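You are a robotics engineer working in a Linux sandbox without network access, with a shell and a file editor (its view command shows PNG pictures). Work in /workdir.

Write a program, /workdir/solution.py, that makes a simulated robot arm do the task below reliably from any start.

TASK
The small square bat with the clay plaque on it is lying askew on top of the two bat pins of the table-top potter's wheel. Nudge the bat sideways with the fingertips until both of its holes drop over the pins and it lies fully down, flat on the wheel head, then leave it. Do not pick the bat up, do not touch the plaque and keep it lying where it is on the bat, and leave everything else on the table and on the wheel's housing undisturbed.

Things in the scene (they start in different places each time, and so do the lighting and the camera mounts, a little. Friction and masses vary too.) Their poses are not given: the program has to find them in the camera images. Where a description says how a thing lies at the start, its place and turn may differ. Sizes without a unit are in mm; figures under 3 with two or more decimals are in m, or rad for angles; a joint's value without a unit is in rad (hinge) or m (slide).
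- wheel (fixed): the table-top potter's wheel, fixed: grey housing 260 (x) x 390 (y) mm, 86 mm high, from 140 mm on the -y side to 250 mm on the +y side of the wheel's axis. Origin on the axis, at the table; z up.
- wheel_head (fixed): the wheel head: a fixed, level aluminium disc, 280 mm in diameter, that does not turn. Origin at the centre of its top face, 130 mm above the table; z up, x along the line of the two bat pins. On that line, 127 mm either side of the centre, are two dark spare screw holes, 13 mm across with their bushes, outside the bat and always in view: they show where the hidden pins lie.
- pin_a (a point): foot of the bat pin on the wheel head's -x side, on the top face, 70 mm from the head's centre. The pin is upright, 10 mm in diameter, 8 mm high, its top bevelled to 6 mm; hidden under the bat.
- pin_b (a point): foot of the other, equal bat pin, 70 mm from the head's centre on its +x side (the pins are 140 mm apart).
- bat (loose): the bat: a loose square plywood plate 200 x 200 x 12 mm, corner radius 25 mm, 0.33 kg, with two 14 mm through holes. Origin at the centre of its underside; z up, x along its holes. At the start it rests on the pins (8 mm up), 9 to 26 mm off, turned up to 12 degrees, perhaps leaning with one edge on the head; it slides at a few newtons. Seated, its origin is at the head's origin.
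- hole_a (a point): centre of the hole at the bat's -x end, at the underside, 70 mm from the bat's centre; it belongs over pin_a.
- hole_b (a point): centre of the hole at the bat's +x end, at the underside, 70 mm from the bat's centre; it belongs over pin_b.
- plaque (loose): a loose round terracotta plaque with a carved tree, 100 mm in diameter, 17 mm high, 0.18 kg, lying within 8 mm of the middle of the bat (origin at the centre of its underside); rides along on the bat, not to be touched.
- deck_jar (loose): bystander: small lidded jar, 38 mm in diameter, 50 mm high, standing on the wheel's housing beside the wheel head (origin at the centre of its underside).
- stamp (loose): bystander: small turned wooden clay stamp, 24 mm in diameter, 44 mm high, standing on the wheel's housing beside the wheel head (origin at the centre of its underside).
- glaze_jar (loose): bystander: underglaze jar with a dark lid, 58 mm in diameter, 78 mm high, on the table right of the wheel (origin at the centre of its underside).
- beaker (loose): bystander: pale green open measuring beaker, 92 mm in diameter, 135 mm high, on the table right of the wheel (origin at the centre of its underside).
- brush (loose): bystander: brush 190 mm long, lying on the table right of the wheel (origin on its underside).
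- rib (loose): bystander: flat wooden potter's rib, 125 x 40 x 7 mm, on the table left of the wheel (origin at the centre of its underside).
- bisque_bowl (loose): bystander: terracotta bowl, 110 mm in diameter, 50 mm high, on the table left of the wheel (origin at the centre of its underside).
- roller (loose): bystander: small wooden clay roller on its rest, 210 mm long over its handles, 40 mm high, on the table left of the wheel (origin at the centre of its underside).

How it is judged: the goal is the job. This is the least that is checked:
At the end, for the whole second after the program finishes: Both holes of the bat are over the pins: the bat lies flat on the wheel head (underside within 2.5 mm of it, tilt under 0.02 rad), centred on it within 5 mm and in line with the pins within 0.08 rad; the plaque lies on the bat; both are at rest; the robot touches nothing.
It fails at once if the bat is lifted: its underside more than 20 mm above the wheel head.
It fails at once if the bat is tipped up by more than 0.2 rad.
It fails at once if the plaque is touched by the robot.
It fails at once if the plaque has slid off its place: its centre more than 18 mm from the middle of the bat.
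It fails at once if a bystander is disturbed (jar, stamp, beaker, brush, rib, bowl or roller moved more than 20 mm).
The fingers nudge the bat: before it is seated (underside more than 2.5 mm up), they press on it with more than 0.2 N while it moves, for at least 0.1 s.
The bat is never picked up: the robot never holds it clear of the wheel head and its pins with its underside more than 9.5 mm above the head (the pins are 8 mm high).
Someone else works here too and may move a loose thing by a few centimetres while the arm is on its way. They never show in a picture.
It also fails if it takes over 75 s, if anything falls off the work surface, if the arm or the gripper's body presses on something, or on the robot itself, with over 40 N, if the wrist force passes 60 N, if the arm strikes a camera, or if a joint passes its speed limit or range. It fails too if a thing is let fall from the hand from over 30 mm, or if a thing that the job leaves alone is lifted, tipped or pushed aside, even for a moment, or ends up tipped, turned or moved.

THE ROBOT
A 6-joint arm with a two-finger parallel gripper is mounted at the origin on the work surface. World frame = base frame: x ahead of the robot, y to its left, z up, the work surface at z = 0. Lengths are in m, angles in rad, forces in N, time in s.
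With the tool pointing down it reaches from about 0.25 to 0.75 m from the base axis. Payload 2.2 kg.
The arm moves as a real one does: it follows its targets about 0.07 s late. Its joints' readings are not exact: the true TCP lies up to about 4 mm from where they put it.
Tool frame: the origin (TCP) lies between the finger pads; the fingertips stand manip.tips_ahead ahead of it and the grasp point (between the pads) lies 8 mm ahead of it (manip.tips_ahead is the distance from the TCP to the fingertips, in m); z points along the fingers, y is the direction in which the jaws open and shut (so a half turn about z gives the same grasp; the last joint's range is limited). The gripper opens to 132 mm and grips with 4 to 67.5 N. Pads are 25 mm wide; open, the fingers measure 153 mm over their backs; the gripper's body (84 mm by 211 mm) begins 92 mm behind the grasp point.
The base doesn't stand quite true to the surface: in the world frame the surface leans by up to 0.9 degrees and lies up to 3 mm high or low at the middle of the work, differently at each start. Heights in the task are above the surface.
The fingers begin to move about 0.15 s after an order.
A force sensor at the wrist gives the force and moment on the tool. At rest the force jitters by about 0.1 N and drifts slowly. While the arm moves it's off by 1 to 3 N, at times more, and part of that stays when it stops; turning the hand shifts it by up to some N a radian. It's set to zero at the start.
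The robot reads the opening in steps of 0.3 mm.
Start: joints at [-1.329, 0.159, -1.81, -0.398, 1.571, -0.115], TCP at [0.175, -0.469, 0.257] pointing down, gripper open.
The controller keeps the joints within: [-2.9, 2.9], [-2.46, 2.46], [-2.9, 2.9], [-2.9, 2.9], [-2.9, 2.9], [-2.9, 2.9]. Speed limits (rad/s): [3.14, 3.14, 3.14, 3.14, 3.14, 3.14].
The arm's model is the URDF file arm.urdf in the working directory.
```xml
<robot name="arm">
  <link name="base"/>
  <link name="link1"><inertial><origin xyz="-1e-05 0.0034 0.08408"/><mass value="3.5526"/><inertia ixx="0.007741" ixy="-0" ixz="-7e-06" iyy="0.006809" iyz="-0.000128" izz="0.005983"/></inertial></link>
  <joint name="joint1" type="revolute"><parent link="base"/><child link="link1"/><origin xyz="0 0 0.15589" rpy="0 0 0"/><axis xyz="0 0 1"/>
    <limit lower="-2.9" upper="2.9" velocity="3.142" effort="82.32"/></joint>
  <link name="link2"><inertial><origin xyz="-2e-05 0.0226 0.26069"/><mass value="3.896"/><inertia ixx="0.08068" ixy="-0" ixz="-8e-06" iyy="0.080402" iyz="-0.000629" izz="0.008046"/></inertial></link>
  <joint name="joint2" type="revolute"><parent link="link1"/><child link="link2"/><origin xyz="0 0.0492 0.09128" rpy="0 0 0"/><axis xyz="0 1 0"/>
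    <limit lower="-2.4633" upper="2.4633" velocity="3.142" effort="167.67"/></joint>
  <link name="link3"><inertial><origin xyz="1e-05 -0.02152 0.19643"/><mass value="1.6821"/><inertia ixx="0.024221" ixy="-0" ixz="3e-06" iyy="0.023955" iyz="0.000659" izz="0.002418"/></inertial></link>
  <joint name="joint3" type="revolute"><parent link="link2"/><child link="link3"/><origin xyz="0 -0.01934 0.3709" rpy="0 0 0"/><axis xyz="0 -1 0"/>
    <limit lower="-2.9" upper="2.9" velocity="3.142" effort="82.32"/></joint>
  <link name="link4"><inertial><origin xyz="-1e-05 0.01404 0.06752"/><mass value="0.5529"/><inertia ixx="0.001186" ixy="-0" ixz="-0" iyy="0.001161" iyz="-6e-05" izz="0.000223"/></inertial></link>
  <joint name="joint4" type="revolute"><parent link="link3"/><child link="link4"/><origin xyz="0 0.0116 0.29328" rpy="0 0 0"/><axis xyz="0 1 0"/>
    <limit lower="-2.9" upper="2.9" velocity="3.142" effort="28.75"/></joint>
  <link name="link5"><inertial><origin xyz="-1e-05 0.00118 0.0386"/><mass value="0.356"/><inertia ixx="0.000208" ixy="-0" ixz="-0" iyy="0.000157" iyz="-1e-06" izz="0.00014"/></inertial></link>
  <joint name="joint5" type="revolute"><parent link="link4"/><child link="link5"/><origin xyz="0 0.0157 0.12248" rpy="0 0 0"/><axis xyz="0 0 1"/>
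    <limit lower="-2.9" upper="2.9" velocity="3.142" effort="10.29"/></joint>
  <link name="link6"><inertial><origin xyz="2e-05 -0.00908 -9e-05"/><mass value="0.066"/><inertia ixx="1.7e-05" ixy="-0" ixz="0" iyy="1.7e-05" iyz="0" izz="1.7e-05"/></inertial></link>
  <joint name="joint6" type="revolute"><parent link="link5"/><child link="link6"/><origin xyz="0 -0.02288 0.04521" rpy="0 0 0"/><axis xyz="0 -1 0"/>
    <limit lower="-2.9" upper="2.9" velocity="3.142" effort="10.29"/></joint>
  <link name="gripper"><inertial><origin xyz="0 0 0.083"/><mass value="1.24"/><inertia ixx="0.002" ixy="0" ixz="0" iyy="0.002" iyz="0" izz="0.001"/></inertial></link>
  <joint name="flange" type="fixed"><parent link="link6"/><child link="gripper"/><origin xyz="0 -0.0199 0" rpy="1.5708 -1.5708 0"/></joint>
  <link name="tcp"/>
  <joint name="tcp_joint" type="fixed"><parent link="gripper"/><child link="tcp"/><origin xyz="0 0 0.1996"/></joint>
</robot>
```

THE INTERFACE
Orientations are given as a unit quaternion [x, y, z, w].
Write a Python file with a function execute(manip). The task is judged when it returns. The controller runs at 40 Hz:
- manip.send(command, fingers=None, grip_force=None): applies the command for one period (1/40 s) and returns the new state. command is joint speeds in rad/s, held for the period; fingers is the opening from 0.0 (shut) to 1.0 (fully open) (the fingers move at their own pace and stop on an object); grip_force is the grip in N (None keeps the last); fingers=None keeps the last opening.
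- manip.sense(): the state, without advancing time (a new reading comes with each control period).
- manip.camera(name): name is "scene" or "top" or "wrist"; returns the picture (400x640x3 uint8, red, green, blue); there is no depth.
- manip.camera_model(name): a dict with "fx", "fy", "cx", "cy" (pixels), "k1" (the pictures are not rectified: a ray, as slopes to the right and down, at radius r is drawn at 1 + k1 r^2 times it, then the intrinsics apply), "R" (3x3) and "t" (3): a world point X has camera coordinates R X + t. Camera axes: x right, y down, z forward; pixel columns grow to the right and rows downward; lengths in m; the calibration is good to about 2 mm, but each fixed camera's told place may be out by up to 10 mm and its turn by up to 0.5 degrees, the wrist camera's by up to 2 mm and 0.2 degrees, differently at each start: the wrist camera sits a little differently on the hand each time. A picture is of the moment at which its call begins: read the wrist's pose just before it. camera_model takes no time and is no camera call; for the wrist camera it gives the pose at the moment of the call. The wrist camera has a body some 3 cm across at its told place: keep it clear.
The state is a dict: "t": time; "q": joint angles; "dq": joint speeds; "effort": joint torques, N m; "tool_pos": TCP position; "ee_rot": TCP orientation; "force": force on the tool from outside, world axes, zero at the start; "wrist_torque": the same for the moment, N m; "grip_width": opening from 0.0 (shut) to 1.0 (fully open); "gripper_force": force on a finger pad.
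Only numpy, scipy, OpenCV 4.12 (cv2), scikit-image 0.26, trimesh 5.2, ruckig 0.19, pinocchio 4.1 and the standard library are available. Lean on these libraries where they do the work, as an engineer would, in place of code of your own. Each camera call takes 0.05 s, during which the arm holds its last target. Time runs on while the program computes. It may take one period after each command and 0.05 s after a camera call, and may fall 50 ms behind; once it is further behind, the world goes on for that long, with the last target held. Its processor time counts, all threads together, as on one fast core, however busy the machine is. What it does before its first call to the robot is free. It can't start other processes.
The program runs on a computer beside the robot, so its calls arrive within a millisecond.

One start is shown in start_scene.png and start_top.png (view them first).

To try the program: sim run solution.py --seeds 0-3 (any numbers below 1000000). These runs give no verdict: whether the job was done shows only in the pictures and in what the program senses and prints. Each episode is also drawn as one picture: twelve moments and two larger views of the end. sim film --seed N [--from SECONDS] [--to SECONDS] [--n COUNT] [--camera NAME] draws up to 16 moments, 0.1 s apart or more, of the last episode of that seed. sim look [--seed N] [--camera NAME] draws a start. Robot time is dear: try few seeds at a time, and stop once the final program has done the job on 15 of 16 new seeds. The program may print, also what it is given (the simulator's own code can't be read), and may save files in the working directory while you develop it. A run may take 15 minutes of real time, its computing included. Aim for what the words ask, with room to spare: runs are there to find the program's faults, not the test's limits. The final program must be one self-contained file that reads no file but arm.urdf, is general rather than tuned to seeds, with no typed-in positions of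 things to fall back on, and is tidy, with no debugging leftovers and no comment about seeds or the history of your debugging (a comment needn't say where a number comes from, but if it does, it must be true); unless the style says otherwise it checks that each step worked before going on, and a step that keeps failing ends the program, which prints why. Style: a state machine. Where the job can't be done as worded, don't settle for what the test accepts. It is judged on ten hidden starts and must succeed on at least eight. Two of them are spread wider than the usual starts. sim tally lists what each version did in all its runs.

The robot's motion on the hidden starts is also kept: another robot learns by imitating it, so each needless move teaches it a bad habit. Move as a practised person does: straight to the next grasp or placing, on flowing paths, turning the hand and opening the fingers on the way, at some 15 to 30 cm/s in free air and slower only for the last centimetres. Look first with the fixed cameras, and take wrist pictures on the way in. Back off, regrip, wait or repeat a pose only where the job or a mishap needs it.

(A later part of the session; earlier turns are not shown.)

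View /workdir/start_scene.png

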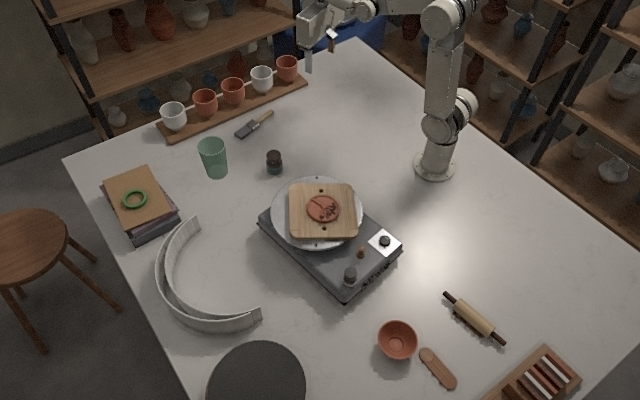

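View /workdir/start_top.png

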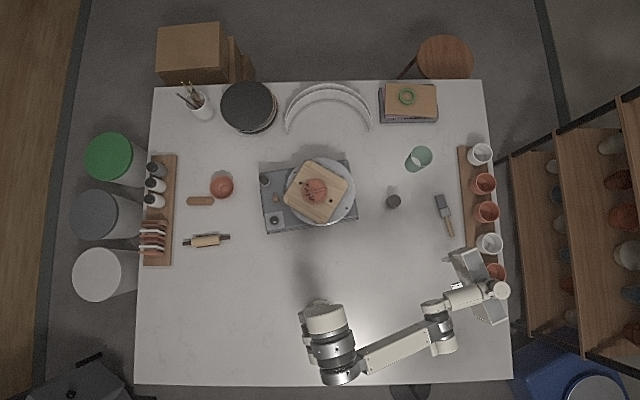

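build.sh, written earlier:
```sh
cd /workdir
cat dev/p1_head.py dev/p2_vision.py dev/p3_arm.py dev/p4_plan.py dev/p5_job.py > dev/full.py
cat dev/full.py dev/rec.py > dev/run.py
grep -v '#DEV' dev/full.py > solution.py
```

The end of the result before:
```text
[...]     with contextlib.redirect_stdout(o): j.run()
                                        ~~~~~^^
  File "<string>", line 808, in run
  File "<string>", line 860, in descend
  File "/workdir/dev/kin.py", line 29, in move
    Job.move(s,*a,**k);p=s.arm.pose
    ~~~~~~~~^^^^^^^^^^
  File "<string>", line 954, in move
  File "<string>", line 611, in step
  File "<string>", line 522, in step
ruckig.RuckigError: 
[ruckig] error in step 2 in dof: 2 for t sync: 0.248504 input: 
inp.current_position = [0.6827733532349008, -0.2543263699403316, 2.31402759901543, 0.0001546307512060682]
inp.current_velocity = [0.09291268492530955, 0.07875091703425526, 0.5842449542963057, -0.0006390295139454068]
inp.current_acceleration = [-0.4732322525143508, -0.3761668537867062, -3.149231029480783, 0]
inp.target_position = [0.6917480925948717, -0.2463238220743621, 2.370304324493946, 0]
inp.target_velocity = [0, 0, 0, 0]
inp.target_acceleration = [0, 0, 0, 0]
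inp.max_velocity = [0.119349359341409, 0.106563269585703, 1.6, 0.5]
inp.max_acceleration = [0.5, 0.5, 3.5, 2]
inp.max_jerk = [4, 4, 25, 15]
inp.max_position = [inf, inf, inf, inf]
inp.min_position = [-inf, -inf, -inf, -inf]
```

```bash
cd /workdir && cat solution.py
```

```bash
cd /workdir && cat dev/build.sh dev/kin.py; sim tally
```

```text
"""Seat a potter's bat on its two pins by nudging its edge with the fingertips.

The fixed cameras find the wheel head and the bat; wrist pictures on the way in refine
both.  A friction model of the bat on its pins picks a "grip": two points of its edge
for the open fingertips to push against (the jaws never close on it).  The fingertips
then steer the bat, under the wrist camera's eye, until it drops over both pins.

States: look -> plan -> approach -> descend -> nudge -> release, and back to plan if the
bat is not yet seated.

Poses are (x, y, z, roll, pitch, yaw).  The head's pose is in the world, the bat's in
the head's frame, so that a seated bat has the pose zero.
"""
import collections
import itertools

import cv2
import numpy as np
import pinocchio as pin
import ruckig
from scipy.linalg import block_diag
from scipy.ndimage import gaussian_filter1d, maximum_filter
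from scipy.signal import fftconvolve
from scipy.spatial.transform import Rotation

cv2.setNumThreads(1)

# Sizes given in the task (m).
HEAD_HEIGHT, HEAD_RADIUS = 0.130, 0.140
PIN_HEIGHT = 0.008
PINS = np.array([[-0.070, 0, 0], [0.070, 0, 0]])  # also where the holes lie in the bat
SPARE_HOLES = np.array([[-0.127, 0, 0], [0.127, 0, 0]])
BAT_HALF, BAT_CORNER, BAT_THICK, HOLE_RADIUS = 0.100, 0.025, 0.012, 0.007
BAT_FLAT = BAT_HALF - BAT_CORNER
PLAQUE_RADIUS = 0.050
JAW_SPAN, FINGER_HALF_WIDTH = 0.132, 0.0125

# Sizes estimated from wrist pictures (m).
RIM_CHAMFER = 0.0018
SPARE_HOLE_DARK, SPARE_HOLE_RISE = 0.0045, 0.0008  # the dark middle's radius and its apparent height

# Heights of the fingertips above the head (m).
TIP_HEIGHT = 0.0055    # nudging: about halfway up the edge of a bat that lies flat
EDGE_HEIGHT = 0.032    # just clear of the bat's highest edge
CLEAR_HEIGHT = 0.060   # well clear of the plaque
STANDOFF = 0.005       # gap between the fingers and the bat as they come down
LEANS = (0.0, 0.15, 0.3, 0.45)  # the hand leans over the bat only to reach its far side


class Failure(Exception):
    """A step that cannot be carried out."""


# ---------------------------------------------------------------- geometry

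def unit(angle):
    return np.stack([np.cos(angle), np.sin(angle)], -1)


def turn(angle):
    c, s = np.cos(angle), np.sin(angle)
    return np.array([[c, -s], [s, c]])


def wrap(angle, period=2 * np.pi):
    return (angle + period / 2) % period - period / 2


def at_height(xy, z):
    return np.concatenate([xy, np.full(xy.shape[:-1] + (1,), z)], -1)


def rotation(pose):
    return Rotation.from_euler("XYZ", pose[..., 3:6]).as_matrix()


def place(pose, points):
    """Points of a body, in the frame that its pose (or each of several) is given in."""
    return points @ rotation(pose).swapaxes(-1, -2) + pose[..., None, :3]


def unplace(pose, points):
    return (points - pose[:3]) @ rotation(pose)


def outside_bat(xy):
    """Signed distance from the bat's outline, for points in the bat's frame."""
    d = np.abs(xy) - BAT_FLAT
    return np.linalg.norm(np.maximum(d, 0), axis=-1) + np.minimum(d.max(-1), 0) - BAT_CORNER


def bat_outline():
    """Points round the bat and their outward normals."""
    along = np.linspace(-BAT_FLAT, BAT_FLAT, 26)
    arc = unit(np.linspace(0, np.pi / 2, 8)[1:-1])
    points = np.vstack([np.c_[np.full(26, BAT_HALF), along], BAT_FLAT + BAT_CORNER * arc])
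    normals = np.vstack([np.tile([1.0, 0.0], (26, 1)), arc])
    quarters = [turn(k * np.pi / 2).T for k in range(4)]
    return np.vstack([points @ q for q in quarters]), np.vstack([normals @ q for q in quarters])


OUTLINE, OUTLINE_NORMALS = bat_outline()


def lowest_point(bat):
    """The lowest point of the bat's underside that is over the head, in the bat's frame."""
    points = at_height(OUTLINE, 0.0)
    placed = place(bat, points)
    overhangs = np.linalg.norm(placed[:, :2], axis=1) > HEAD_RADIUS
    return points[np.argmin(placed[:, 2] + overhangs)]


def hole_offsets(bat):
    """Where each hole is, seen from the foot of its pin."""
    return place(bat, PINS) - PINS


def resting_pose(x, y, yaw):
    """The pose of a bat that lies on the pins and leans to the side it overhangs."""
    roll = -np.clip(y / 0.004, -1, 1) * PIN_HEIGHT / (BAT_HALF + abs(y))
    return np.array([x, y, PIN_HEIGHT + roll * y, roll, 0.0, yaw])


def planar(bat):
    return bat[[0, 1, 5]]


def about_hole(hole, yaw, at=None):
    """The planar pose with this yaw and one hole over its pin (or at another point)."""
    pin_xy = PINS[hole, :2]
    return np.r_[(pin_xy if at is None else at) - turn(yaw) @ pin_xy, yaw]


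def caught_pose(hole, yaw):
    """The pose of a bat with one end down over its pin and the other still on top of its own."""
    slope = PIN_HEIGHT / (BAT_HALF + PINS[1, 0])
    return np.r_[about_hole(hole, yaw)[:2], slope * BAT_HALF, 0.0, slope * np.sign(PINS[hole, 0]), yaw]


# ---------------------------------------------------------------- vision

class Picture:
    """A camera picture with its calibration, and the part of it that the hand leaves free."""

    BODY_SLOPE = 0.26  # wrist rays that slope further down than this meet the gripper's body

    def __init__(self, model, image, fingers=None):
        self.R, self.t = np.asarray(model["R"]), np.asarray(model["t"])
        self.focal = np.array([model["fx"], model["fy"]])
        self.centre = np.array([model["cx"], model["cy"]])
        self.k1 = model["k1"]
        self.eye = -self.R.T @ self.t
        self.image = image.astype(np.float32)
        self.free = np.zeros(image.shape[:2], np.uint8)
        self.free[3:-3, 3:-3] = 1
        self.is_close = fingers is not None
        if self.is_close:
            self.free[int(self.centre[1] + self.BODY_SLOPE * self.focal[1]):] = 0
            for corners in fingers:
                cv2.fillConvexPoly(self.free, cv2.convexHull(self.project(corners).astype(np.int32)), 0)

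    def project(self, points):
        c = points @ self.R.T + self.t
        ray = c[..., :2] / c[..., 2:]
        r2 = np.minimum((ray * ray).sum(-1, keepdims=True), 4.0)
        return ray * (1 + self.k1 * r2) * self.focal + self.centre

    def colours(self, pixels):
        return cv2.remap(self.image, pixels.astype(np.float32), None, cv2.INTER_LINEAR,
                         borderMode=cv2.BORDER_REPLICATE)

    def sees(self, pixels):
        grid = pixels.reshape(len(pixels), -1, 2).astype(np.float32)
        return cv2.remap(self.free, grid, None, cv2.INTER_NEAREST).reshape(pixels.shape[:-1]) > 0

    def plan_view(self, points):
        """Log colours of a grid of world points, and which of them are in view."""
        pixels = self.project(points)
        return np.log(self.colours(pixels) + 10), self.sees(pixels)

    def clear_of_bat(self, points, head, bat, margin):
        """Which points of the head (in its frame) the bat does not hide."""
        eye = unplace(bat, unplace(head, self.eye))
        rays = unplace(bat, points) - eye
        gaps = [outside_bat(eye[:2] + rays[..., :2] * (z - eye[2]) / rays[..., 2:]) for z in (0, BAT_THICK)]
        return np.minimum(*gaps) > margin


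def square_grid(half, step):
    ticks = np.arange(-round(half / step), round(half / step) + 1) * step
    return np.stack(np.meshgrid(ticks, ticks, indexing="ij"), -1)


def warmth(log_colours):
    """Red over blue: high on wood and clay, about zero on metal and on the table."""
    return log_colours[..., 0] - log_colours[..., 2]


def slide(image, templates):
    """Correlate an image with each of a stack of templates, wherever they fit inside it."""
    return fftconvolve(image[None], templates[:, ::-1, ::-1].conj(), "valid", axes=(1, 2)).real


def under_middle(grid, scores, i, j):
    """The grid point under the middle of a template, for one entry of its scores."""
    border = (len(grid) - scores.shape[-1]) // 2
    return grid[i + border, j + border]


BAT_STEP, BAT_WINDOW = 0.006, 0.138
BAT_YAWS = np.radians(np.arange(0, 90, 5))
BAT_GRID = square_grid(BAT_WINDOW, BAT_STEP)
BAT_TEMPLATES = np.float32([(0.5 - outside_bat(BAT_GRID @ turn(yaw)) / BAT_STEP).clip(0, 1)
                            + 0.7 * (np.linalg.norm(BAT_GRID, axis=-1) < PLAQUE_RADIUS) for yaw in BAT_YAWS])
RIM_STEP, RIM_WINDOW = 0.003, 0.147
RIM_GRID = square_grid(RIM_WINDOW, RIM_STEP) @ np.array([1, 1j])
RIM_TEMPLATE = np.complex64([np.exp(2j * np.angle(RIM_GRID) - ((np.abs(RIM_GRID) - HEAD_RADIUS) / RIM_STEP) ** 2)])


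def search_bat(picture, near, reach):
    """Match the warm square with its warmer plaque: world x, y and the yaw up to a quarter turn."""
    grid = square_grid(BAT_WINDOW + reach, BAT_STEP) + near
    colours, seen = picture.plan_view(at_height(grid, HEAD_HEIGHT + PIN_HEIGHT + BAT_THICK))
    warm, seen = warmth(colours) * seen, np.float32(seen)

    # Normalised correlation over the pixels that are in view.
    box = np.ones_like(BAT_TEMPLATES[:1])
    count = slide(seen, box) + 1
    warm_sum, template_sum = slide(warm, box), slide(seen, BAT_TEMPLATES)
    warm_spread = slide(warm ** 2, box) - warm_sum ** 2 / count
    template_spread = slide(seen, BAT_TEMPLATES ** 2) - template_sum ** 2 / count
    scores = (slide(warm, BAT_TEMPLATES) - warm_sum * template_sum / count) \
        / np.sqrt(np.maximum(warm_spread * template_spread, 1.0))
    scores *= count > 0.25 * box.size
    if scores.max() < 0.7:
        raise Failure("the bat is not to be seen")
    k, i, j = np.unravel_index(np.argmax(scores), scores.shape)
    return under_middle(grid, scores, i, j), BAT_YAWS[k]


def search_head(picture, near, reach, bat_xy, bat_yaw):
    """Match the head's rim by the direction of the picture's edges: the likeliest world x, y."""
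    grid = square_grid(RIM_WINDOW + reach, RIM_STEP) + near
    points = at_height(grid, HEAD_HEIGHT)
    colours, seen = picture.plan_view(points)
    seen &= picture.clear_of_bat(points, np.zeros(6), np.r_[bat_xy, HEAD_HEIGHT + PIN_HEIGHT, 0, 0, bat_yaw], 0.004)
    gx, gy = np.gradient(cv2.GaussianBlur(colours.mean(-1), None, 0.7))
    slope = gx + 1j * gy
    edges = seen * slope ** 2 / (np.abs(slope) ** 2 + 0.03 ** 2)
    weight = np.abs(RIM_TEMPLATE)
    scores = (slide(edges, RIM_TEMPLATE) / (slide(np.float32(seen), weight) + 0.1 * weight.sum()))[0]
    peaks = np.argwhere(scores == maximum_filter(scores, 3))
    peaks = peaks[np.argsort(-scores[tuple(peaks.T)])[:3]]
    return under_middle(grid, scores, *peaks.T)


def darkness(picture, points, radius):
    """How much darker a spot at each world point is than the dimmer part of its surround."""
    ring = at_height(unit(np.arange(12) * np.pi / 6), 0.0)
    pixels = picture.project(points[:, None] + np.vstack([0.55 * radius * ring, 0.25 * radius * ring[::3],
                                                          1.6 * radius * ring]))
    shade = np.log(picture.colours(pixels).mean(-1) + 10)
    surround = np.sort(shade[:, 16:], axis=1)[:, 1:7].mean(1)
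    return (surround - shade[:, :16].mean(1)) * picture.sees(pixels[:, :16]).all(1)


def search_pin_line(picture, head_xy, bat_xy, bat_yaw):
    """The two ways that the line of the spare holes may run, the likelier first."""
    def pairs(centre, z, distance, yaws, radius):
        nearby = square_grid(0.006, 0.002).reshape(-1, 2)
        spots = centre + distance * unit(np.stack([yaws, yaws + np.pi]))[:, :, None] + nearby
        dark = darkness(picture, at_height(spots, z).reshape(-1, 3), radius)
        return dark.reshape(spots.shape[:-1]).max(-1).clip(0).sum(0)

    axes = bat_yaw + np.array([0, np.pi / 2])
    holes = pairs(bat_xy, HEAD_HEIGHT + PIN_HEIGHT + BAT_THICK, PINS[1, 0], axes, HOLE_RADIUS)
    for axis in axes[np.argsort(-holes)]:
        yaws = axis + np.radians(np.arange(-30, 31))
        scores = pairs(head_xy, HEAD_HEIGHT, SPARE_HOLES[1, 0], yaws, SPARE_HOLE_DARK)
        yield yaws[np.argmax(gaussian_filter1d(scores, 1.5))]


def find_edges(picture, points, normals, strength, reach):
    """Look along each world point's normal for the strongest edge within `reach` pixels.

    Returns the pixels found, the normals in the picture, which points gave an edge and which are in view."""
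    pixels = picture.project(points)
    along = picture.project(points + 1e-3 * np.cross([0, 0, 1], normals)) - pixels
    along /= np.linalg.norm(along, axis=1, keepdims=True)
    across = along[:, ::-1] * [-1, 1]
    across *= np.sign(((picture.project(points + 1e-3 * normals) - pixels) * across).sum(1))[:, None]
    steps = np.arange(-reach - 3, reach + 3.1, 0.5)
    lines = pixels[:, None] + steps[:, None] * across[:, None]
    profiles = np.mean([picture.colours(lines + k * along[:, None]) for k in (-1.2, 0, 1.2)], axis=0)
    scores = strength(profiles)[:, 5:-5] * np.exp(-0.3 * (steps[5:-5] / reach) ** 2)
    peak = scores[:, 1:-1].argmax(1) + 1
    before, top, after = (scores[np.arange(len(peak)), peak + k] for k in (-1, 0, 1))
    shift = steps[5 + peak] + 0.25 * (after - before) / np.maximum(2 * top - before - after, 1e-6)
    found = pixels + shift[:, None] * across
    return found, across, (top > 1) & (top >= np.maximum(before, after)) & picture.sees(found), picture.sees(pixels)


def find_spot(picture, point, radius):
    """The middle of a dark spot near a world point, as two edges: one along each picture axis."""
    spots = point + at_height(square_grid(0.006, 0.001).reshape(-1, 2), 0.0)
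    dark = darkness(picture, spots, radius)
    found = picture.project(np.average(spots, axis=0, weights=(dark - 0.6 * dark.max()).clip(1e-9)))
    in_view = picture.sees(picture.project(spots)).all()
    return np.tile(found, (2, 1)), np.eye(2), np.full(2, dark.max() > 0.1), np.full(2, in_view)


def outward_slope(profiles, blur):
    """Slope per pixel of profiles sampled every half pixel."""
    return 2 * gaussian_filter1d(profiles, 2 * blur, axis=1, order=1)


def brightness_slope(profiles):
    """Outward slope of the brightness, relative to each profile's mean."""
    brightness = profiles @ np.array([0.3, 0.59, 0.11])
    return outward_slope(brightness, 0.6) / (brightness.mean(1, keepdims=True) + 10)


def wood_edge(profiles):
    """Colour tells the bat's edge from grain and shadows; brightness, which is sharper, pins it down."""
    colour = (profiles[..., 0] - profiles[..., 2]) / (profiles.mean((1, 2))[:, None] + 10)
    return -outward_slope(colour, 1.2) / 0.015 * np.hypot(1, brightness_slope(profiles) / 0.1)


def hole_edge(profiles):
    return brightness_slope(profiles) / 0.04


def metal_edge(profiles):
    """The rim's chamfer shows as a step or as a thin line: take the middle of either."""
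    return gaussian_filter1d(np.abs(brightness_slope(profiles)), 2.6, axis=1) / 0.02


def measure(picture, head, bat, reach):
    """The model's points that are in view, and what the picture shows near each.

    Returns the points, which are the bat's, which are dark spots, the pixels found, the
    directions measured along, and each measurement's weight (zero where nothing was found)."""
    to_head = rotation(head)
    to_bat = to_head @ rotation(bat)
< truncated lines 345-709 >
...s to slide both holes over their pins at once.  Where the bat must turn too much
    for that, one hole goes over its pin first, for the bat to swing about."""
    hole = caught_hole(bat)
    if hole is not None:
        at = place(bat, PINS)[hole, :2]
        to_other = (PINS[1 - hole, :2] - at) * np.sign(PINS[1 - hole, 0])
        goal = about_hole(hole, np.arctan2(to_other[1], to_other[0]), at)
        lever = GRIPS.leverage(hole, bat[5] - goal[2], grips)
        return goal[None], (GOOD_MARGIN - 0.6 * np.clip(1 - lever / GOOD_LEVER, 0, 1) ** 2)[..., None]
    stages = [(hole, share * bat[5]) for hole in (0, 1) for share in (0.2, 0.4, 0.6, 0.8, 1.0)]
    goals = np.array([np.zeros(3)] + [about_hole(*stage) for stage in stages])
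    scores = np.minimum(GRIPS.margins(sliding_wrenches(bat, goals), grips), GOOD_MARGIN)

    # Even on the direct way the nearer hole catches first, and leaves a small swing to do.
    offsets = hole_offsets(bat)[:, :2]
    distances = np.linalg.norm(offsets, axis=1)
    near, far = np.argsort(distances)
    swings = [(near, offsets[far, 1] * CATCH / max(distances[near], CATCH) / (2 * PINS[far, 0]))] + stages
    for k, (hole, yaw) in enumerate(swings):
        weakness = np.clip(1 - GRIPS.leverage(hole, yaw, grips) / GOOD_LEVER, 0, 1)
        scores[..., k] -= 0.2 * weakness ** 2 * min(abs(yaw) / 0.04, 1) + (0.02 + 0.4 * abs(yaw)) * (k > 0)
    return goals, scores


def hand_pose(head, bat, grip, lean, height, standoff=0.0):
    """The hand's pose at a grip, `standoff` clear of the bat, with its fingertips `height` above the head."""
    normals = GRIPS.normals[grip]
    back_off = standoff * normals.sum(0) / (1 + normals[0] @ normals[1])
    edges = place(bat, at_height(GRIPS.contacts[grip] - back_off, BAT_THICK))
    # A leaning finger meets the bat's upper edge with a point some way above its tip.
    tips = edges[:, :2] - np.tan(lean) * (edges[:, 2:] - TIP_HEIGHT) * unit(bat[5] + GRIPS.headings[grip])
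    right, left = place(head, at_height(tips, height))
    heading = np.arctan2(left[1] - right[1], left[0] - right[0]) - np.pi / 2
    centre = (right + left) / 2 - FINGER_HALF_WIDTH * np.r_[np.cos(lean) * unit(heading), -np.sin(lean)]
    azimuth = np.arctan2(centre[1], centre[0])
    return np.r_[centre, azimuth + wrap(heading - azimuth), lean]


def carried(hand, head, bat, goal):
    """Where the hand goes if it stays fixed to the bat while that slides to a planar goal."""
    swing = goal[2] - bat[5]
    before, after = place(head, at_height(np.array([bat[:2], goal[:2]]), PIN_HEIGHT))[:, :2]
    return np.r_[after + turn(swing) @ (hand[:2] - before), hand[2], hand[3] + swing, hand[4]]


def catch_up(hand, touch, head, bat, grip):
    """The least move of the hand that closes any clear gap between its fingertips and the bat."""
    normals = GRIPS.normals[grip] @ turn(head[5] + bat[5]).T
    corners = np.c_[np.full(2, FINGER_HALF_WIDTH), np.array([-0.5, 0.5]) * GRIPS.widths[grip]] @ turn(hand[3]).T
    closing = np.c_[normals, cross2(corners, normals) / WRENCH_ARM]
    gaps = closing @ np.r_[touch[:2] - hand[:2], (touch[3] - hand[3]) * WRENCH_ARM]
    x, y, swing = np.linalg.pinv(closing) @ np.maximum(gaps - 0.0015, 0)
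    return np.array([x, y, 0, swing / WRENCH_ARM, 0])


def plan_nudge(arm, head, bat):
    """The grip and the hand's lean for the best nudge that the arm can reach."""
    scores = rate_nudges(bat)[1].max(1)
    middles = place(head, place(bat, at_height(GRIPS.contacts.mean(1), 0.0)))
    azimuths = np.arctan2(middles[:, 1], middles[:, 0])
    headings = azimuths + wrap(head[5] + bat[5] + GRIPS.headings - azimuths)
    # Wide grips steer best; among equals, the one that turns the hand least.
    scores += 0.8 * GRIPS.widths - 0.015 * np.abs(headings - arm.pose[3])
    for grip in np.argsort(-scores):
        if not arm.can_face(middles[grip], headings[grip]):
            continue
        for lean in LEANS:
            start = hand_pose(head, bat, grip, lean, CLEAR_HEIGHT, STANDOFF)
            end = carried(hand_pose(head, bat, grip, lean, TIP_HEIGHT), head, bat, np.zeros(3))
            if arm.can_reach(start, spare=0.03) and arm.can_reach(end, spare=0.05):
                return grip, lean
    raise Failure("no edge of the bat is within reach")


# ---------------------------------------------------------------- the job

class Job:
    """The state machine: each state is a method that returns the next one, or None at the end."""

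    MAX_NUDGES, MAX_MISSES, TIME_LIMIT = 7, 4, 68.0
    FREE_SPEED, NEAR_SPEED, NUDGE_SPEED = 0.27, 0.16, 0.03  # m/s
    CLIMB_SPEED, SINK_SPEED = 0.16, 0.09
    BUMP_FORCE = 7.0  # N, well above what slides the bat
    PERIODS_PER_PICTURE, PICTURES_PER_NUDGE = 6, 40

    def __init__(self, manip):
        self.manip, self.arm, self.scene = manip, Arm(manip), Scene()
        self.grip = self.lean = self.planned_score = None
        self.nudges = self.misses = 0
        self.tip_height = TIP_HEIGHT
        self.pictured_from = None  # the hand's pose at the last good wrist picture
        self.free_force = np.zeros(3)

    def run(self):
        state = self.look
        while state is not None:
            print(f"{self.manip.sense()['t']:5.2f} s  {state.__name__}")
            state = state()

    # -- states

    def look(self):
        """Find the head and the bat with the fixed cameras."""
        found = []
        for camera in ("top", "scene") * 3:
            try:
                self.scene.locate(Picture(self.manip.camera_model(camera), self.manip.camera(camera)))
                found.append(np.r_[self.scene.head, self.scene.bat])
            except Failure as failure:
                print(f"{camera} camera: {failure}")
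            if found and camera == "scene":
                head, bat = np.split(np.mean(found, axis=0), 2)
                head[2:5] = HEAD_HEIGHT, 0, 0  # better known from the task than measured from afar
                self.scene.head, self.scene.bat = head, resting_pose(*planar(bat))
                return self.plan
        raise Failure("the fixed cameras do not show the bat on the wheel head")

    def plan(self):
        """Choose where the fingertips meet the bat."""
        self.nudges += 1
        if self.nudges > self.MAX_NUDGES:
            raise Failure(f"the bat is still not seated after {self.MAX_NUDGES} tries")
        self.grip, self.lean = plan_nudge(self.arm, self.scene.head, self.scene.bat)
        self.planned_score = self.grip_score()
        self.arm.opening = GRIPS.widths[self.grip] / JAW_SPAN
        return self.approach

    def approach(self):
        """Cross towards the grip, and take a wrist picture as the hand begins to slow and sink."""
        goal = self.beside_bat(CLEAR_HEIGHT)
        above = np.r_[self.arm.pose[:2], goal[2], self.arm.pose[3:]]
        while self.height() < CLEAR_HEIGHT - 0.012:
            self.move(above, self.FREE_SPEED, self.CLIMB_SPEED)
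        cruise = goal.copy()
        if self.pictured_from is None:  # coming in over the table, stay high
            cruise[2] = max(goal[2], self.arm.pose[2])
        while (distance := self.fingers_from(goal)) > 0.065:
            self.move(cruise if distance > 0.13 else goal, self.FREE_SPEED, self.SINK_SPEED)
        while not self.glimpse():
            self.move_to(goal)
        self.arm.ease_off()
        return self.descend if self.grip_still_suits() else self.plan

    def descend(self):
        """Come down beside the bat, with a last look while the fingertips are still above it."""
        goal, over_edge = self.beside_bat(self.tip_height), self.beside_bat(EDGE_HEIGHT)
        over_plaque = self.beside_bat(CLEAR_HEIGHT)
        while (distance := self.fingers_from(goal)) > 0.015 or self.height() > CLEAR_HEIGHT - 0.003:
            lowest_safe = over_plaque if distance > 0.045 else over_edge if distance > 0.015 else goal
            self.move(lowest_safe, self.NEAR_SPEED, self.SINK_SPEED)
        before = planar(self.scene.bat)
        while not self.glimpse():
            self.move_to(over_plaque)
        if way_to_go(self.scene.bat, before) > STANDOFF:
            print("the bat has been moved")
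            return self.approach if self.grip_still_suits() else self.plan
        goal, over_edge = self.beside_bat(self.tip_height), self.beside_bat(EDGE_HEIGHT)
        while self.fingers_from(goal) > 0.003:
            self.move(over_edge, self.NEAR_SPEED, self.SINK_SPEED)
        self.free_force = self.arm.state["force"]
        while self.height() > self.tip_height + 0.002:
            self.move(goal, self.NEAR_SPEED, self.SINK_SPEED)
            if self.bumped():
                print("the fingertips came down on something")
                self.tip_height = min(self.tip_height + 0.0015, BAT_THICK - 0.003)
                return self.release
        return self.nudge

    def nudge(self):
        """Close in, then carry the bat towards its goal, aiming anew at every picture."""
        scene = self.scene
        touch = self.at_bat()
        while self.fingers_from(touch) > 0.001:
            self.move(touch, self.NUDGE_SPEED, self.SINK_SPEED)
        stalls, aim = 0, None
        for _ in range(self.PICTURES_PER_NUDGE):
            before = planar(scene.bat)
            seen = self.glimpse()
            if is_seated(scene.bat):
                break
            stalls = stalls + 1 if way_to_go(scene.bat, before) < 0.0005 else 0
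            if seen or aim is None:
                aim = self.aim()
            if aim is None or stalls > 6:
                print("this grip takes the bat no further")
                break
            # Without a picture, finish the stroke by feel and judge it from above.
            if not self.push(*aim, self.PERIODS_PER_PICTURE if seen else None) or not seen:
                break
        return self.release

    def release(self):
        """Draw the fingertips off the bat and upwards, and look at the result."""
        scene = self.scene
        back = -turn(scene.head[5] + scene.bat[5]) @ GRIPS.normals[self.grip].sum(0)
        goal = self.arm.pose + np.r_[0.012 * back / np.linalg.norm(back), 0, 0, 0]
        while self.fingers_from(goal) > 0.010:
            self.move(goal, self.NEAR_SPEED, self.CLIMB_SPEED)
        goal[2] = self.beside_bat(CLEAR_HEIGHT)[2]
        self.move_to(goal)
        while not self.glimpse():
            self.move_to(goal)
        if not is_seated(scene.bat):
            return self.plan
        print("the bat is seated on both pins")
        return None

    # -- helpers

    def aim(self):
        """The hand's target and speed for the rest of the nudge, or None if this grip cannot do it."""
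        head, bat = self.scene.head, self.scene.bat
        goals, scores = rate_nudges(bat, self.grip)
        goal = goals[np.argmax(scores)]
        left = way_to_go(bat, goal)
        hand, measured, touch = self.arm.lagging_pose(), self.arm.measured_pose(), self.at_bat()
        if caught_hole(bat) is not None:  # in dropping, the bat slides ahead of the fingers
            hand += catch_up(measured, touch, head, bat, self.grip)
        target = carried(hand, head, bat, goal)
        target[2] = touch[2]
        slipped_off = self.fingers_from(touch, measured) > 0.014
        if slipped_off or (left > 0.004 and scores.max() < -0.3) or not self.arm.can_reach(target):
            return None
        return target, np.clip(max(left, self.fingers_from(target)) / 0.35, 0.01, self.NUDGE_SPEED)

    def push(self, target, speed, periods):
        """Push towards a target for some periods, or all the way; False if the bat resists."""
        for period in itertools.count(1):
            self.move(target, speed, self.SINK_SPEED, spin=8 * speed)
            if self.bumped():
                print("the bat resists")
                return False
            if period == periods or (periods is None and self.arm.arrived):
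                return True

    def move(self, goal, speed, climb_speed, spin=1.6):
        """One control period's motion towards a goal."""
        if self.arm.state["t"] > self.TIME_LIMIT:
            raise Failure("out of time")
        self.arm.head_for(goal, speed, climb_speed, spin)
        self.arm.step()

    def move_to(self, goal):
        """Go to a goal and stop there."""
        self.move(goal, self.NEAR_SPEED, self.CLIMB_SPEED)
        while not self.arm.arrived:
            self.move(goal, self.NEAR_SPEED, self.CLIMB_SPEED)

    def at_bat(self):
        """The hand's pose with its fingertips against the bat."""
        return hand_pose(self.scene.head, self.scene.bat, self.grip, self.lean, self.tip_height)

    def beside_bat(self, height):
        """The hand's pose just short of the chosen grip, at some height above the head."""
        return hand_pose(self.scene.head, self.scene.bat, self.grip, self.lean, height, STANDOFF)

    def height(self):
        """The commanded height of the fingertips above the head."""
        pose = self.arm.pose
        return unplace(self.scene.head, pose[:3])[2] - FINGER_HALF_WIDTH * np.sin(pose[4])

    def fingers_from(self, goal, pose=None):
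        """How far across the farther fingertip is from its place at a goal."""
        pose = self.arm.pose if pose is None else pose
        swing = JAW_SPAN / 2 * (goal[3] - pose[3]) * unit(goal[3])
        return max(np.linalg.norm(goal[:2] - pose[:2] + side * swing) for side in (-1, 1))

    def bumped(self):
        return np.linalg.norm(self.arm.state["force"] - self.free_force) > self.BUMP_FORCE

    def grip_score(self):
        return rate_nudges(self.scene.bat, self.grip)[1].max()

    def grip_still_suits(self):
        """Whether the grip chosen from an earlier picture is still good, or no worse than it seemed."""
        return (self.grip_score() > min(0.08, self.planned_score - 0.08)
                and self.arm.can_reach(self.beside_bat(CLEAR_HEIGHT)))

    def glimpse(self):
        """Update the scene from a wrist picture, and say whether that worked."""
        state = self.arm.state = self.manip.sense()
        pose = self.arm.measured_pose()
        picture = Picture(self.manip.camera_model("wrist"), self.manip.camera("wrist"),
                          finger_boxes(state, self.arm.tips_ahead))
        try:
            if self.pictured_from is None or self.misses > 1:
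                self.scene.locate(picture)
            else:
                moved = pose - self.pictured_from
                self.scene.track(picture, np.linalg.norm(moved[:3]), np.linalg.norm(moved[3:]))
        except Failure as failure:
            print(f"wrist camera: {failure}")
            self.misses += 1
            if self.misses > self.MAX_MISSES:
                raise Failure("the wrist camera has lost the bat") from failure
            return False
        self.pictured_from, self.misses = pose, 0
        return True


def execute(manip):
    try:
        Job(manip).run()
    except Failure as failure:
        print(f"stopped: {failure}")
```

```text
cd /workdir
cat dev/p1_head.py dev/p2_vision.py dev/p3_arm.py dev/p4_plan.py dev/p5_job.py > dev/full.py
cat dev/full.py dev/rec.py > dev/run.py
grep -v '#DEV' dev/full.py > solution.py
import sys,io,contextlib;sys.path.insert(0,'dev')
from replay import *
d=pickle.load(open(glob.glob('dev/probe_*.pkl')[0],'rb'))
model=pin.buildModelFromUrdf('arm.urdf');data=model.createData();fid=model.getFrameId('tcp')
class M:
    tips_ahead=0.019
    def __init__(s): s.q=d['s']['q'].copy();s.t=0;s.vmax=0;s.qmax=0;s.el=-9
    def sense(s):
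        pin.framesForwardKinematics(model,data,s.q);T=data.oMf[fid]
        return dict(t=s.t,q=s.q.copy(),tool_pos=T.translation.copy(),ee_rot=Rotation.from_matrix(T.rotation).as_quat(),force=np.zeros(3),grip_width=1)
    def send(s,c,fingers=None):
        s.q=s.q+c/40;s.t+=1/40;s.vmax=max(s.vmax,abs(c).max());s.qmax=max(s.qmax,abs(s.q).max());s.el=max(s.el,s.q[2]);return s.sense()
class J(Job):
    def look(s):
        s.scene.head=s.H+np.r_[rng.normal(size=2)*.006,0,0,0,0];s.scene.bat=s.B;s.ref=None;s.clear=9;return s.plan
    def glimpse(s):
        s.scene.head=s.H;p=s.arm.pose;s.pictured_from=p
        if s.height()<.01:
            if s.ref is not None and not is_seated(s.B):
                c=place(s.H,s.B[None,:3])[0,:2];c=p[:2]+turn(p[3]-s.ref[3])@(c-s.ref[:2])
                s.B=resting_pose(*(c-s.H[:2])@turn(s.H[5]),s.B[5]+p[3]-s.ref[3])
                o=np.linalg.norm(hole_offsets(s.B)[:,:2],axis=1)
                if o.max()<.003: s.B=np.zeros(6)
                elif o.min()<.003: s.B=caught_pose(o.argmin(),s.B[5])
            s.ref=p
        else: s.ref=None
        s.scene.bat=s.B;return True
    def move(s,*a,**k):
        Job.move(s,*a,**k);p=s.arm.pose
        if s.ref is None and s.nudges==1 and not is_seated(s.B):
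            f=np.array([[x,y] for x in(-.0125,.0125) for y in np.array([-1,1])*GRIPS.widths[s.grip]/2])@turn(p[3]).T+p[:2]
            b=unplace(s.B,unplace(s.H,at_height(f,p[2])))
            if .012<s.height():
                s.clear=min(s.clear,np.maximum(outside_bat(b[:,:2]),b[:,2]-.012).min(),np.maximum(np.linalg.norm(b[:,:2],axis=1)-.058,b[:,2]-.029).min()-.01)
rng=np.random.default_rng(int(sys.argv[1]));R=[]
for i in range(250):
    m=M();j=J(m);j.H=np.array([rng.uniform(.42,.73),rng.uniform(-.2,.2),.13,0,0,rng.uniform(-3,3)])
    j.B=B=resting_pose(*unit(rng.uniform(0,7))*rng.uniform(.009,.028),np.radians(rng.uniform(-14,14)));o=io.StringIO()
    try:
        with contextlib.redirect_stdout(o): j.run()
    except Failure as e: print('FAIL',e,j.H*U,planar(B*U),j.lean,m.q,o.getvalue()[-60:])
    if j.nudges>1: print('multi',j.nudges,(j.H*U)[[0,1,5]],planar(B*U),'%.1f'%m.t)
    R.append((m.t,m.vmax,m.qmax,m.el,j.lean,j.nudges,j.clear*1e3))
np.set_printoptions(precision=2);print(np.percentile(R,[0,1,50,90,99,100],axis=0))
version 1, probe.py: 1 runs, on seeds 0; peak wrist force 0 N, highest fall 0 mm, largest shift of a thing to be left alone 0 mm
version 2, dev/collect.py: 6 runs, on seeds 1-6; peak wrist force 5 N, highest fall 0 mm, largest shift of a thing to be left alone 0 mm
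version 3, dev/run.py: 3 runs, on seeds 1-3; peak wrist force 2 N, highest fall 0 mm, largest shift of a thing to be left alone 0 mm
version 4, dev/run.py: 4 runs, on seeds 0-3; peak wrist force 15 N, highest fall 1 mm, largest shift of a thing to be left alone 0 mm
version 5, dev/run.py: 4 runs, on seeds 3-6; peak wrist force 3 N, highest fall 2 mm, largest shift of a thing to be left alone 0 mm
version 6, dev/run.py: 4 runs, on seeds 16,21,41,47; peak wrist force 5 N, highest fall 2 mm, largest shift of a thing to be left alone 0 mm
version 7, dev/run.py: 5 runs, on seeds 17,21-22,42,48; peak wrist force 3 N, highest fall 2 mm, largest shift of a thing to be left alone 0 mm
version 8, dev/stress.py: 2 runs, on seeds 41,44; peak wrist force 4 N, highest fall 2 mm, largest shift of a thing to be left alone 0 mm
version 9, solution.py: 8 runs, on seeds 5000-5007; peak wrist force 7 N, highest fall 1 mm, largest shift of a thing to be left alone 0 mm
version 10, dev/run.py: 3 runs, on seeds 5000-5001,5004; peak wrist force 7 N, highest fall 0 mm, largest shift of a thing to be left alone 0 mm
The program as it stands hasn't run.
```

```bash
cd /workdir && sed -n 343,712p solution.py
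```

```text
    to_head = rotation(head)
    to_bat = to_head @ rotation(bat)
    parts = []

    def add(points, on_bat, finding, noise, clear=True, is_spot=False):
        found, across, good, in_view = finding
        columns = points, np.full(len(points), on_bat), np.full(len(points), is_spot), found, across, good / noise
        parts.append([column[in_view & clear] for column in columns])

    def add_bat_edges(points, normals, strength, reach):
        world = place(head, place(bat, points))
        add(points, True, find_edges(picture, world, at_height(normals, 0.0) @ to_bat.T, strength, reach), 1.0)

    # The bat's silhouette is its lower edge where the camera sees its side.
    eye = unplace(bat, unplace(head, picture.eye))
    side_hidden = ((eye[:2] - OUTLINE) * OUTLINE_NORMALS).sum(1) < 0
    add_bat_edges(np.c_[OUTLINE, BAT_THICK * side_hidden], OUTLINE_NORMALS, wood_edge, reach)
    if not picture.is_close:
        for hole in PINS + [0, 0, BAT_THICK - 0.002]:
            spot = find_spot(picture, place(head, place(bat, hole[None]))[0], HOLE_RADIUS)
            add(np.tile(hole, (2, 1)), True, spot, 0.15, is_spot=True)
    elif reach <= 6:
        ring = np.tile(unit(np.arange(12) * np.pi / 6), (2, 1))
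        add_bat_edges(np.repeat(PINS, 12, axis=0) + at_height(HOLE_RADIUS * ring, BAT_THICK), ring, hole_edge, 3)

    radial = at_height(unit(np.linspace(0, 2 * np.pi, 150, endpoint=False)), 0.0)
    rim = (HEAD_RADIUS - RIM_CHAMFER / 2) * radial - [0, 0, RIM_CHAMFER / 2]
    edges = find_edges(picture, place(head, rim), radial @ to_head.T, metal_edge, min(reach, 6))
    add(rim, False, edges, 1.5, picture.clear_of_bat(rim, head, bat, 0.003))
    for hole in SPARE_HOLES[picture.clear_of_bat(SPARE_HOLES, head, bat, 0.004)] + [0, 0, SPARE_HOLE_RISE]:
        spot = find_spot(picture, place(head, hole[None])[0], SPARE_HOLE_DARK)
        add(np.tile(hole, (2, 1)), False, spot, 0.3, is_spot=True)
    return [np.concatenate(column) for column in zip(*parts)]


def supports(bat):
    """Points of the bat's underside that must be resting on something, and their heights."""
    on_pin = np.linalg.norm(hole_offsets(bat)[:, :2], axis=1) > HOLE_RADIUS
    points = unplace(bat, PINS[on_pin] + [0, 0, PIN_HEIGHT]) * [1, 1, 0]
    heights = np.full(len(points), PIN_HEIGHT)
    if on_pin.all() and abs(bat[1]) > 0.008:  # too far over to balance on the pins
        return np.vstack([points, lowest_point(bat)]), np.r_[heights, 0.0]
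    return points, heights


BAT_SPREAD = np.array([0.02, 0.02, 0.01, 0.06, 0.04, 0.2])
Fit = collections.namedtuple("Fit", "quality head bat head_covariance")


def fit_poses(picture, head, bat, head_covariance):
    """Robust Gauss-Newton fit of both poses, looking for the edges in ever narrower bands.

    The quality is the share of the bat's or of the head's edges, whichever is less, that
    the picture confirms."""
    prior = np.r_[head, bat]
    prior_weight = block_diag(np.linalg.inv(head_covariance), np.diag(BAT_SPREAD ** -2.0))
    probes = np.vstack([np.zeros(12), 1e-5 * np.eye(12)])
    state = prior.copy()
    for reach in (16, 6, 3) if picture.is_close else (3, 2):
        points, on_bat, is_spot, found, across, trust = measure(picture, state[:6], state[6:], reach)
        feet, heights = supports(state[6:])
        for _ in range(3):
            states = state + probes
            in_head = np.where(on_bat[:, None], place(states[:, 6:], points), points)
            misses = ((picture.project(place(states[:, :6], in_head)) - found) * across).sum(-1)
            gaps = place(states[:, 6:], feet)[..., 2] - heights
            errors = np.hstack([misses * trust, gaps / 0.0004])
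            jacobian = (errors[1:] - errors[0]) / 1e-5
            weighted = jacobian / (1 + (np.r_[misses[0] / 0.2, gaps[0] / 0.0004] / reach) ** 2)
            information = weighted @ jacobian.T + prior_weight
            state -= np.linalg.solve(information, weighted @ errors[0] + prior_weight @ (state - prior))
    chamfer_blur = np.where(on_bat, 0.0, 0.5 * picture.is_close)
    confirmed = (np.abs(misses[0]) < 1.0 + chamfer_blur) & (trust > 0)
    quality = min(confirmed[part].sum() / max(part.sum(), 25) for part in (on_bat, ~on_bat))
    if not picture.is_close:  # from afar, only the holes tell which way the pins lie
        quality *= min(1.0, confirmed[is_spot].sum() / max(0.75 * is_spot.sum(), 4)) ** 2
    elif place(state[6:], lowest_point(state[6:])[None])[0, 2] < -0.004:  # sunk into the head
        quality = 0.0
    return Fit(quality, state[:6], state[6:], np.linalg.inv(information)[:6, :6])


class Scene:
    """The poses of the head and the bat, kept up to date by one picture after another."""

    WORK_CENTRE, WORK_REACH = np.array([0.53, 0.0]), 0.3  # the square ahead of the arm that is searched
    NEW_CAMERA = np.diag([0.01, 0.01, 0.005, 0.008, 0.008, 0.012]) ** 2
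    GOOD_FIT, POOR_CLOSE_FIT, POOR_FAR_FIT = 0.73, 0.64, 0.5

    def __init__(self):
        self.head = self.bat = self.head_covariance = None

    def locate(self, picture):
        """Update from a camera not used before, whose calibration errs in its own way."""
        self.adopt(picture, self.first_guesses(picture) if self.head is None else self.shifted_guesses(picture),
                   self.NEW_CAMERA)

    def track(self, picture, travel, swing):
        """Update from the wrist camera, after the hand has gone `travel` m and turned `swing` rad."""
        drift = np.repeat([0.0003 + 0.015 * travel + 0.002 * swing, 0.0003 + 0.003 * swing], 3)
        self.adopt(picture, self.later_guesses(picture), self.head_covariance + np.diag(drift ** 2))

    def adopt(self, picture, guesses, head_covariance):
        """Fit one guess after another until one is good; a later guess must be clearly better."""
        best = None
        for head, bat in guesses:
            fit = fit_poses(picture, head, bat, head_covariance)
            if best is None or fit.quality > best.quality + 0.08:
                best = fit
            if best.quality > self.GOOD_FIT:
                break
        if best.quality < (self.POOR_CLOSE_FIT if picture.is_close else self.POOR_FAR_FIT):
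            raise Failure("the bat and the head do not fit the picture")
        _, self.head, self.bat, self.head_covariance = best

    def first_guesses(self, picture):
        bat_xy, bat_yaw = search_bat(picture, self.WORK_CENTRE, self.WORK_REACH)
        for head_xy in search_head(picture, bat_xy, 0.054, bat_xy, bat_yaw):
            for head_yaw in search_pin_line(picture, head_xy, bat_xy, bat_yaw):
                head = np.r_[head_xy, HEAD_HEIGHT, 0, 0, head_yaw]
                yield head, self.resting_on(head, bat_xy, bat_yaw)

    def shifted_guesses(self, picture):
        """The bat lies on the head as before; or else it has been moved."""
        bat_xy, bat_yaw = search_bat(picture, self.head[:2], 0.084)
        level = [HEAD_HEIGHT, 0, 0, self.head[5]]
        head_xy = bat_xy - turn(self.head[5]) @ self.bat[:2]
        if np.linalg.norm(head_xy - self.head[:2]) < 0.035:
            yield np.r_[head_xy, level], resting_pose(*planar(self.bat))
        for head_xy in search_head(picture, self.head[:2], 0.03, bat_xy, bat_yaw):
            head = np.r_[head_xy, level]
            yield head, self.resting_on(head, bat_xy, bat_yaw)

    def later_guesses(self, picture):
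        """The bat is near where it was; or has dropped over one pin or both; or has been moved."""
        yield self.head, self.bat
        near_pin = np.linalg.norm(hole_offsets(self.bat)[:, :2], axis=1) < 0.012
        if near_pin.all():
            yield self.head, np.zeros(6)
        for hole in np.flatnonzero(near_pin):
            yield self.head, caught_pose(hole, self.bat[5])
        yield self.head, self.resting_on(self.head, *search_bat(picture, self.head[:2], 0.066))

    @staticmethod
    def resting_on(head, bat_xy, bat_yaw):
        return resting_pose(*(bat_xy - head[:2]) @ turn(head[5]), wrap(bat_yaw - head[5], np.pi / 2))


def finger_boxes(state, tips_ahead):
    """World corners of a generous box round each finger."""
    gap = state["grip_width"] * JAW_SPAN / 2
    corners = np.array([[x, y, z] for x in (-0.016, 0.016)
                        for z, back in ((tips_ahead + 0.002, 0.014), (-0.08, 0.024))
                        for y in (gap - 0.004, gap + back)])
    tool = Rotation.from_quat(state["ee_rot"])
    return [tool.apply(corners * [1, side, 1]) + state["tool_pos"] for side in (-1, 1)]


# ---------------------------------------------------------------- the arm

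PERIOD = 1 / 40


class Glide:
    """Jerk-limited motion of some coordinates to a goal, which they all reach together."""

    def __init__(self, position, acceleration, jerk):
        count = len(position)
        self.generator = ruckig.Ruckig(count, PERIOD)
        self.now, self.next = ruckig.InputParameter(count), ruckig.OutputParameter(count)
        self.now.current_position = position
        self.now.max_acceleration, self.now.max_jerk = acceleration, jerk

    def head_for(self, goal, speeds):
        self.now.target_position, self.now.max_velocity = goal, speeds

    def step(self):
        """Advance by one period, and say whether the goal is reached."""
        result = self.generator.update(self.now, self.next)
        self.next.pass_to_input(self.now)
        return result == ruckig.Result.Finished


class Arm:
    """Moves the hand smoothly to goals that may change on the way.

    A hand pose is (x, y, z, heading, lean): the point between the fingertips, the
    direction that the camera's side of the hand faces, and its lean that way."""

    ACROSS = [0, 1, 3, 4]
    LAG = 0.05
    JOINT_SPEED = 2.4
    STICTION, WIND_UP = np.array([4, 4, 4, 1.6, 1.6, 1.6]) * 1e-3, 0.2  # rad, s
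    JOINT_RANGE = np.array([2.86, 2.4, 2.86, 2.86, 2.86, 2.86])
    ELBOW_BEND = 0.4  # least bend, to keep away from the stretched arm's singularity

    def __init__(self, manip):
        self.model = pin.buildModelFromUrdf("arm.urdf")
        self.data = self.model.createData()
        self.tcp = self.model.getFrameId("tcp")
        self.manip, self.tips_ahead = manip, manip.tips_ahead
        self.state = manip.sense()
        self.q = np.array(self.state["q"])
        self.side_offset = cross2(unit(self.q[0]), self.state["tool_pos"][:2])
        self.opening = self.order = None
        self.sense, self.lead = np.zeros(6), np.zeros(6)
        self.pose, self.velocity = self.measured_pose(), np.zeros(5)  # as commanded
        self.across = Glide(self.pose[self.ACROSS], [0.5, 0.5, 3.5, 2.0], [4.0, 4.0, 25.0, 15.0])
        self.up = Glide(self.pose[2:3], [0.5], [4.0])
        self.arrived = True

    def lagging_pose(self):
        """The pose commanded a moment ago, which the arm is passing through now."""
        return self.pose - self.LAG * self.velocity

    def measured_pose(self):
        axes = Rotation.from_quat(self.state["ee_rot"]).as_matrix()
        q = self.state["q"]
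        heading = q[0] - q[5] + wrap(np.arctan2(axes[0, 1], -axes[1, 1]) - q[0] + q[5])
        return np.r_[self.state["tool_pos"] + self.tips_ahead * axes[:, 2], heading, -np.arcsin(axes[2, 0])]

    def solve(self, pose, q, iterations):
        """Joint angles for a hand pose, starting from q, and the error that remains."""
        axes = pin.rpy.rpyToMatrix(np.pi, pose[4], pose[3])
        position = pose[:3] - self.tips_ahead * axes[:, 2]
        for _ in range(iterations):
            jacobian = pin.computeFrameJacobian(self.model, self.data, q, self.tcp, pin.LOCAL_WORLD_ALIGNED)
            now = pin.updateFramePlacement(self.model, self.data, self.tcp)
            error = np.r_[position - now.translation, pin.log3(axes @ now.rotation.T)]
            if np.abs(error).max() < 1e-6:
                break
            change = np.linalg.solve(jacobian.T @ jacobian + 1e-5 * np.eye(6), jacobian.T @ error)
            q = q + change / max(1, np.abs(change).max() / 0.3)
        return q, np.abs(error).max()

    def first_joint(self, point):
        return np.arctan2(point[1], point[0]) - np.arcsin(self.side_offset / np.hypot(point[0], point[1]))

    def can_face(self, point, heading):
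        """A quick test of the last joint's range."""
        return abs(self.first_joint(point) - heading) < self.JOINT_RANGE[5] - 0.03

    def can_reach(self, pose, spare=0.0):
        """Whether the arm reaches a pose with `spare` rad left in every joint."""
        base = self.first_joint(pose)
        q, error = self.solve(pose, np.array([base, 0.6, -1.3, -0.3, np.pi / 2, base - pose[3]]), 10)
        return error < 1e-4 and q[2] < -self.ELBOW_BEND - 2 * spare and (np.abs(q) + spare < self.JOINT_RANGE).all()

    def head_for(self, goal, speed, climb_speed, spin):
        """Go straight across to the goal at `speed`, while the height changes at its own pace."""
        order = [*goal, speed, climb_speed, spin]
        if order == self.order:
            return
        self.order = order
        way = np.abs(goal[:2] - self.pose[:2]) + 1e-4
        share = np.maximum(way / np.linalg.norm(way), 0.3)
        self.across.head_for(goal[self.ACROSS], [*(speed * share), spin, 0.5])
        self.up.head_for(goal[2:3], [climb_speed])

    def ease_off(self):
        """Go on at the lower speed that a picture's pause has left the arm with."""
        now = self.across.now
        now.current_velocity = 0.55 * np.array(now.current_velocity)
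        now.current_acceleration = np.zeros(4)

    def step(self):
        """One control period."""
        self.arrived = all([self.across.step(), self.up.step()])
        pose = np.insert(self.across.now.current_position, 2, self.up.now.current_position)
        self.pose, self.velocity = pose, (pose - self.pose) / PERIOD
        q, error = self.solve(self.pose, self.q, 6)
        if error > 0.002 or (np.abs(q) > self.JOINT_RANGE + 0.03).any():
            raise Failure("the hand's path leaves the arm's reach")
        change = q - self.q
        change /= max(1, np.abs(change).max() / (self.JOINT_SPEED * PERIOD))
        self.q = self.q + change

        # A joint that turns back would stick until its servo has wound up: lead it for that long.
        sense = np.clip(self.sense + change / 0.0005, -1, 1)
        lead = self.lead * np.exp(-PERIOD / self.WIND_UP) + self.STICTION * (sense - self.sense)
        speeds = (change + lead - self.lead) / PERIOD
        self.sense, self.lead = sense, lead
        self.state = self.manip.send(speeds, fingers=self.opening)


# ---------------------------------------------------------------- planning a nudge

FINGER_FRICTION = 0.55  # relied on between a fingertip and the bat's edge; about 0.8 was measured
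WRENCH_ARM = 0.07       # length that makes a moment comparable with a force


def cross2(a, b):
    return a[..., 0] * b[..., 1] - a[..., 1] * b[..., 0]


def caught_hole(bat):
    """The hole that has dropped furthest over its pin, or None if neither has."""
    offsets = hole_offsets(bat)
    dropped = (np.linalg.norm(offsets[:, :2], axis=1) < 0.005) & (offsets[:, 2] < 0.6 * PIN_HEIGHT)
    return int(np.argmin(offsets[:, 2] + ~dropped)) if dropped.any() else None


def is_seated(bat):
    """Both holes are at their pins and the bat is down: on one pin its middle would be 4.7 mm up."""
    return bat[2] < 0.0024 and np.linalg.norm(hole_offsets(bat)[:, :2], axis=1).max() < 0.0045


def way_to_go(bat, goal):
    """How far the farther hole has to travel to a planar goal."""
    moves = goal[:2] - bat[:2] + PINS[:, :2] @ (turn(goal[2]) - turn(bat[5])).T
    return np.linalg.norm(moves, axis=1).max()


def sliding_wrenches(bat, goals):
    """Unit wrenches, in the bat's frame, that slide it towards each planar goal against friction."""
    lean_share = 0.5 * abs(bat[1]) / (BAT_HALF + abs(bat[1]))
    feet = np.vstack([(PINS[:, :2] - bat[:2]) @ turn(bat[5]), lowest_point(bat)[:2]])
    loads = np.r_[(1 - lean_share) * (0.5 + 0.25 * bat[0] / PINS[:, 0]).clip(0.1, 0.9), lean_share]
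    moves = goals - planar(bat)
    slides = (moves[:, :2] @ turn(bat[5]))[:, None] + moves[:, 2, None, None] * feet[:, ::-1] * [-1, 1]
    forces = loads[:, None] * slides / (np.linalg.norm(slides, axis=-1, keepdims=True) + 1e-9)
    wrenches = np.c_[forces.sum(1), cross2(feet, forces).sum(1) / WRENCH_ARM]
    return wrenches / (np.linalg.norm(wrenches, axis=1, keepdims=True) + 1e-9)


class Grips:
    """Every way to set both fingertips against the bat: on one edge, or either side of a corner."""

    def __init__(self):
        straight = np.abs(OUTLINE).min(1) < BAT_FLAT - 0.004
        points, inward = OUTLINE[straight], -OUTLINE_NORMALS[straight]
        pairs = np.array(list(itertools.permutations(range(len(points)), 2)))  # right finger, left finger
        chords = points[pairs[:, 1]] - points[pairs[:, 0]]
        widths = np.linalg.norm(chords, axis=1)
        headings = np.arctan2(chords[:, 1], chords[:, 0]) - np.pi / 2
        facing = (inward[pairs] * unit(headings)[:, None]).sum(-1).min(1)
        usable = (widths > 0.06) & (widths < JAW_SPAN - 0.003) & (facing > 0.35)
        self.contacts, self.normals = points[pairs[usable]], inward[pairs[usable]]
        self.widths, self.headings = widths[usable], headings[usable]

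        # The wrenches a grip can exert form a cone, spanned by the sides of its two friction cones.
        tangents = FINGER_FRICTION * self.normals[..., ::-1] * [-1, 1]
        forces = np.hstack([self.normals + tangents, self.normals - tangents])
        spans = np.dstack([forces, cross2(np.tile(self.contacts, (1, 2, 1)), forces) / WRENCH_ARM])
        first, second = np.array(list(itertools.permutations(range(4), 2))).T
        faces = np.cross(spans[:, first], spans[:, second])
        self.faces = faces / np.linalg.norm(faces, axis=-1, keepdims=True)
        self.is_face = (self.faces @ spans.swapaxes(1, 2) > -1e-9).all(-1)

    def margins(self, wrenches, grips=slice(None)):
        """How far inside each grip's cone each wrench is; negative if the bat would slip away."""
        return np.where(self.is_face[grips, :, None], self.faces[grips] @ wrenches.T, 1.0).min(-2)

    def leverage(self, hole, yaw, grips=slice(None)):
        """The better finger's lever for turning a bat with this yaw straight about one hole."""
        levers = -np.sign(yaw) * cross2(self.contacts[grips] - PINS[hole, :2], self.normals[grips])
        return levers.max(-1)


GRIPS = Grips()
GOOD_MARGIN, GOOD_LEVER = 0.2, 0.1
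CATCH = 0.0035  # a hole this near its pin slides down the pin's bevel


def rate_nudges(bat, grips=slice(None)):
    """Planar goals for the bat, and a score for each grip's nudge to each of them.

    Best is to slide both holes over their pins at once.  Where the bat must turn too much
    for that, one hole goes over its pin first, for the bat to swing about."""
    hole = caught_hole(bat)
    if hole is not None:
```

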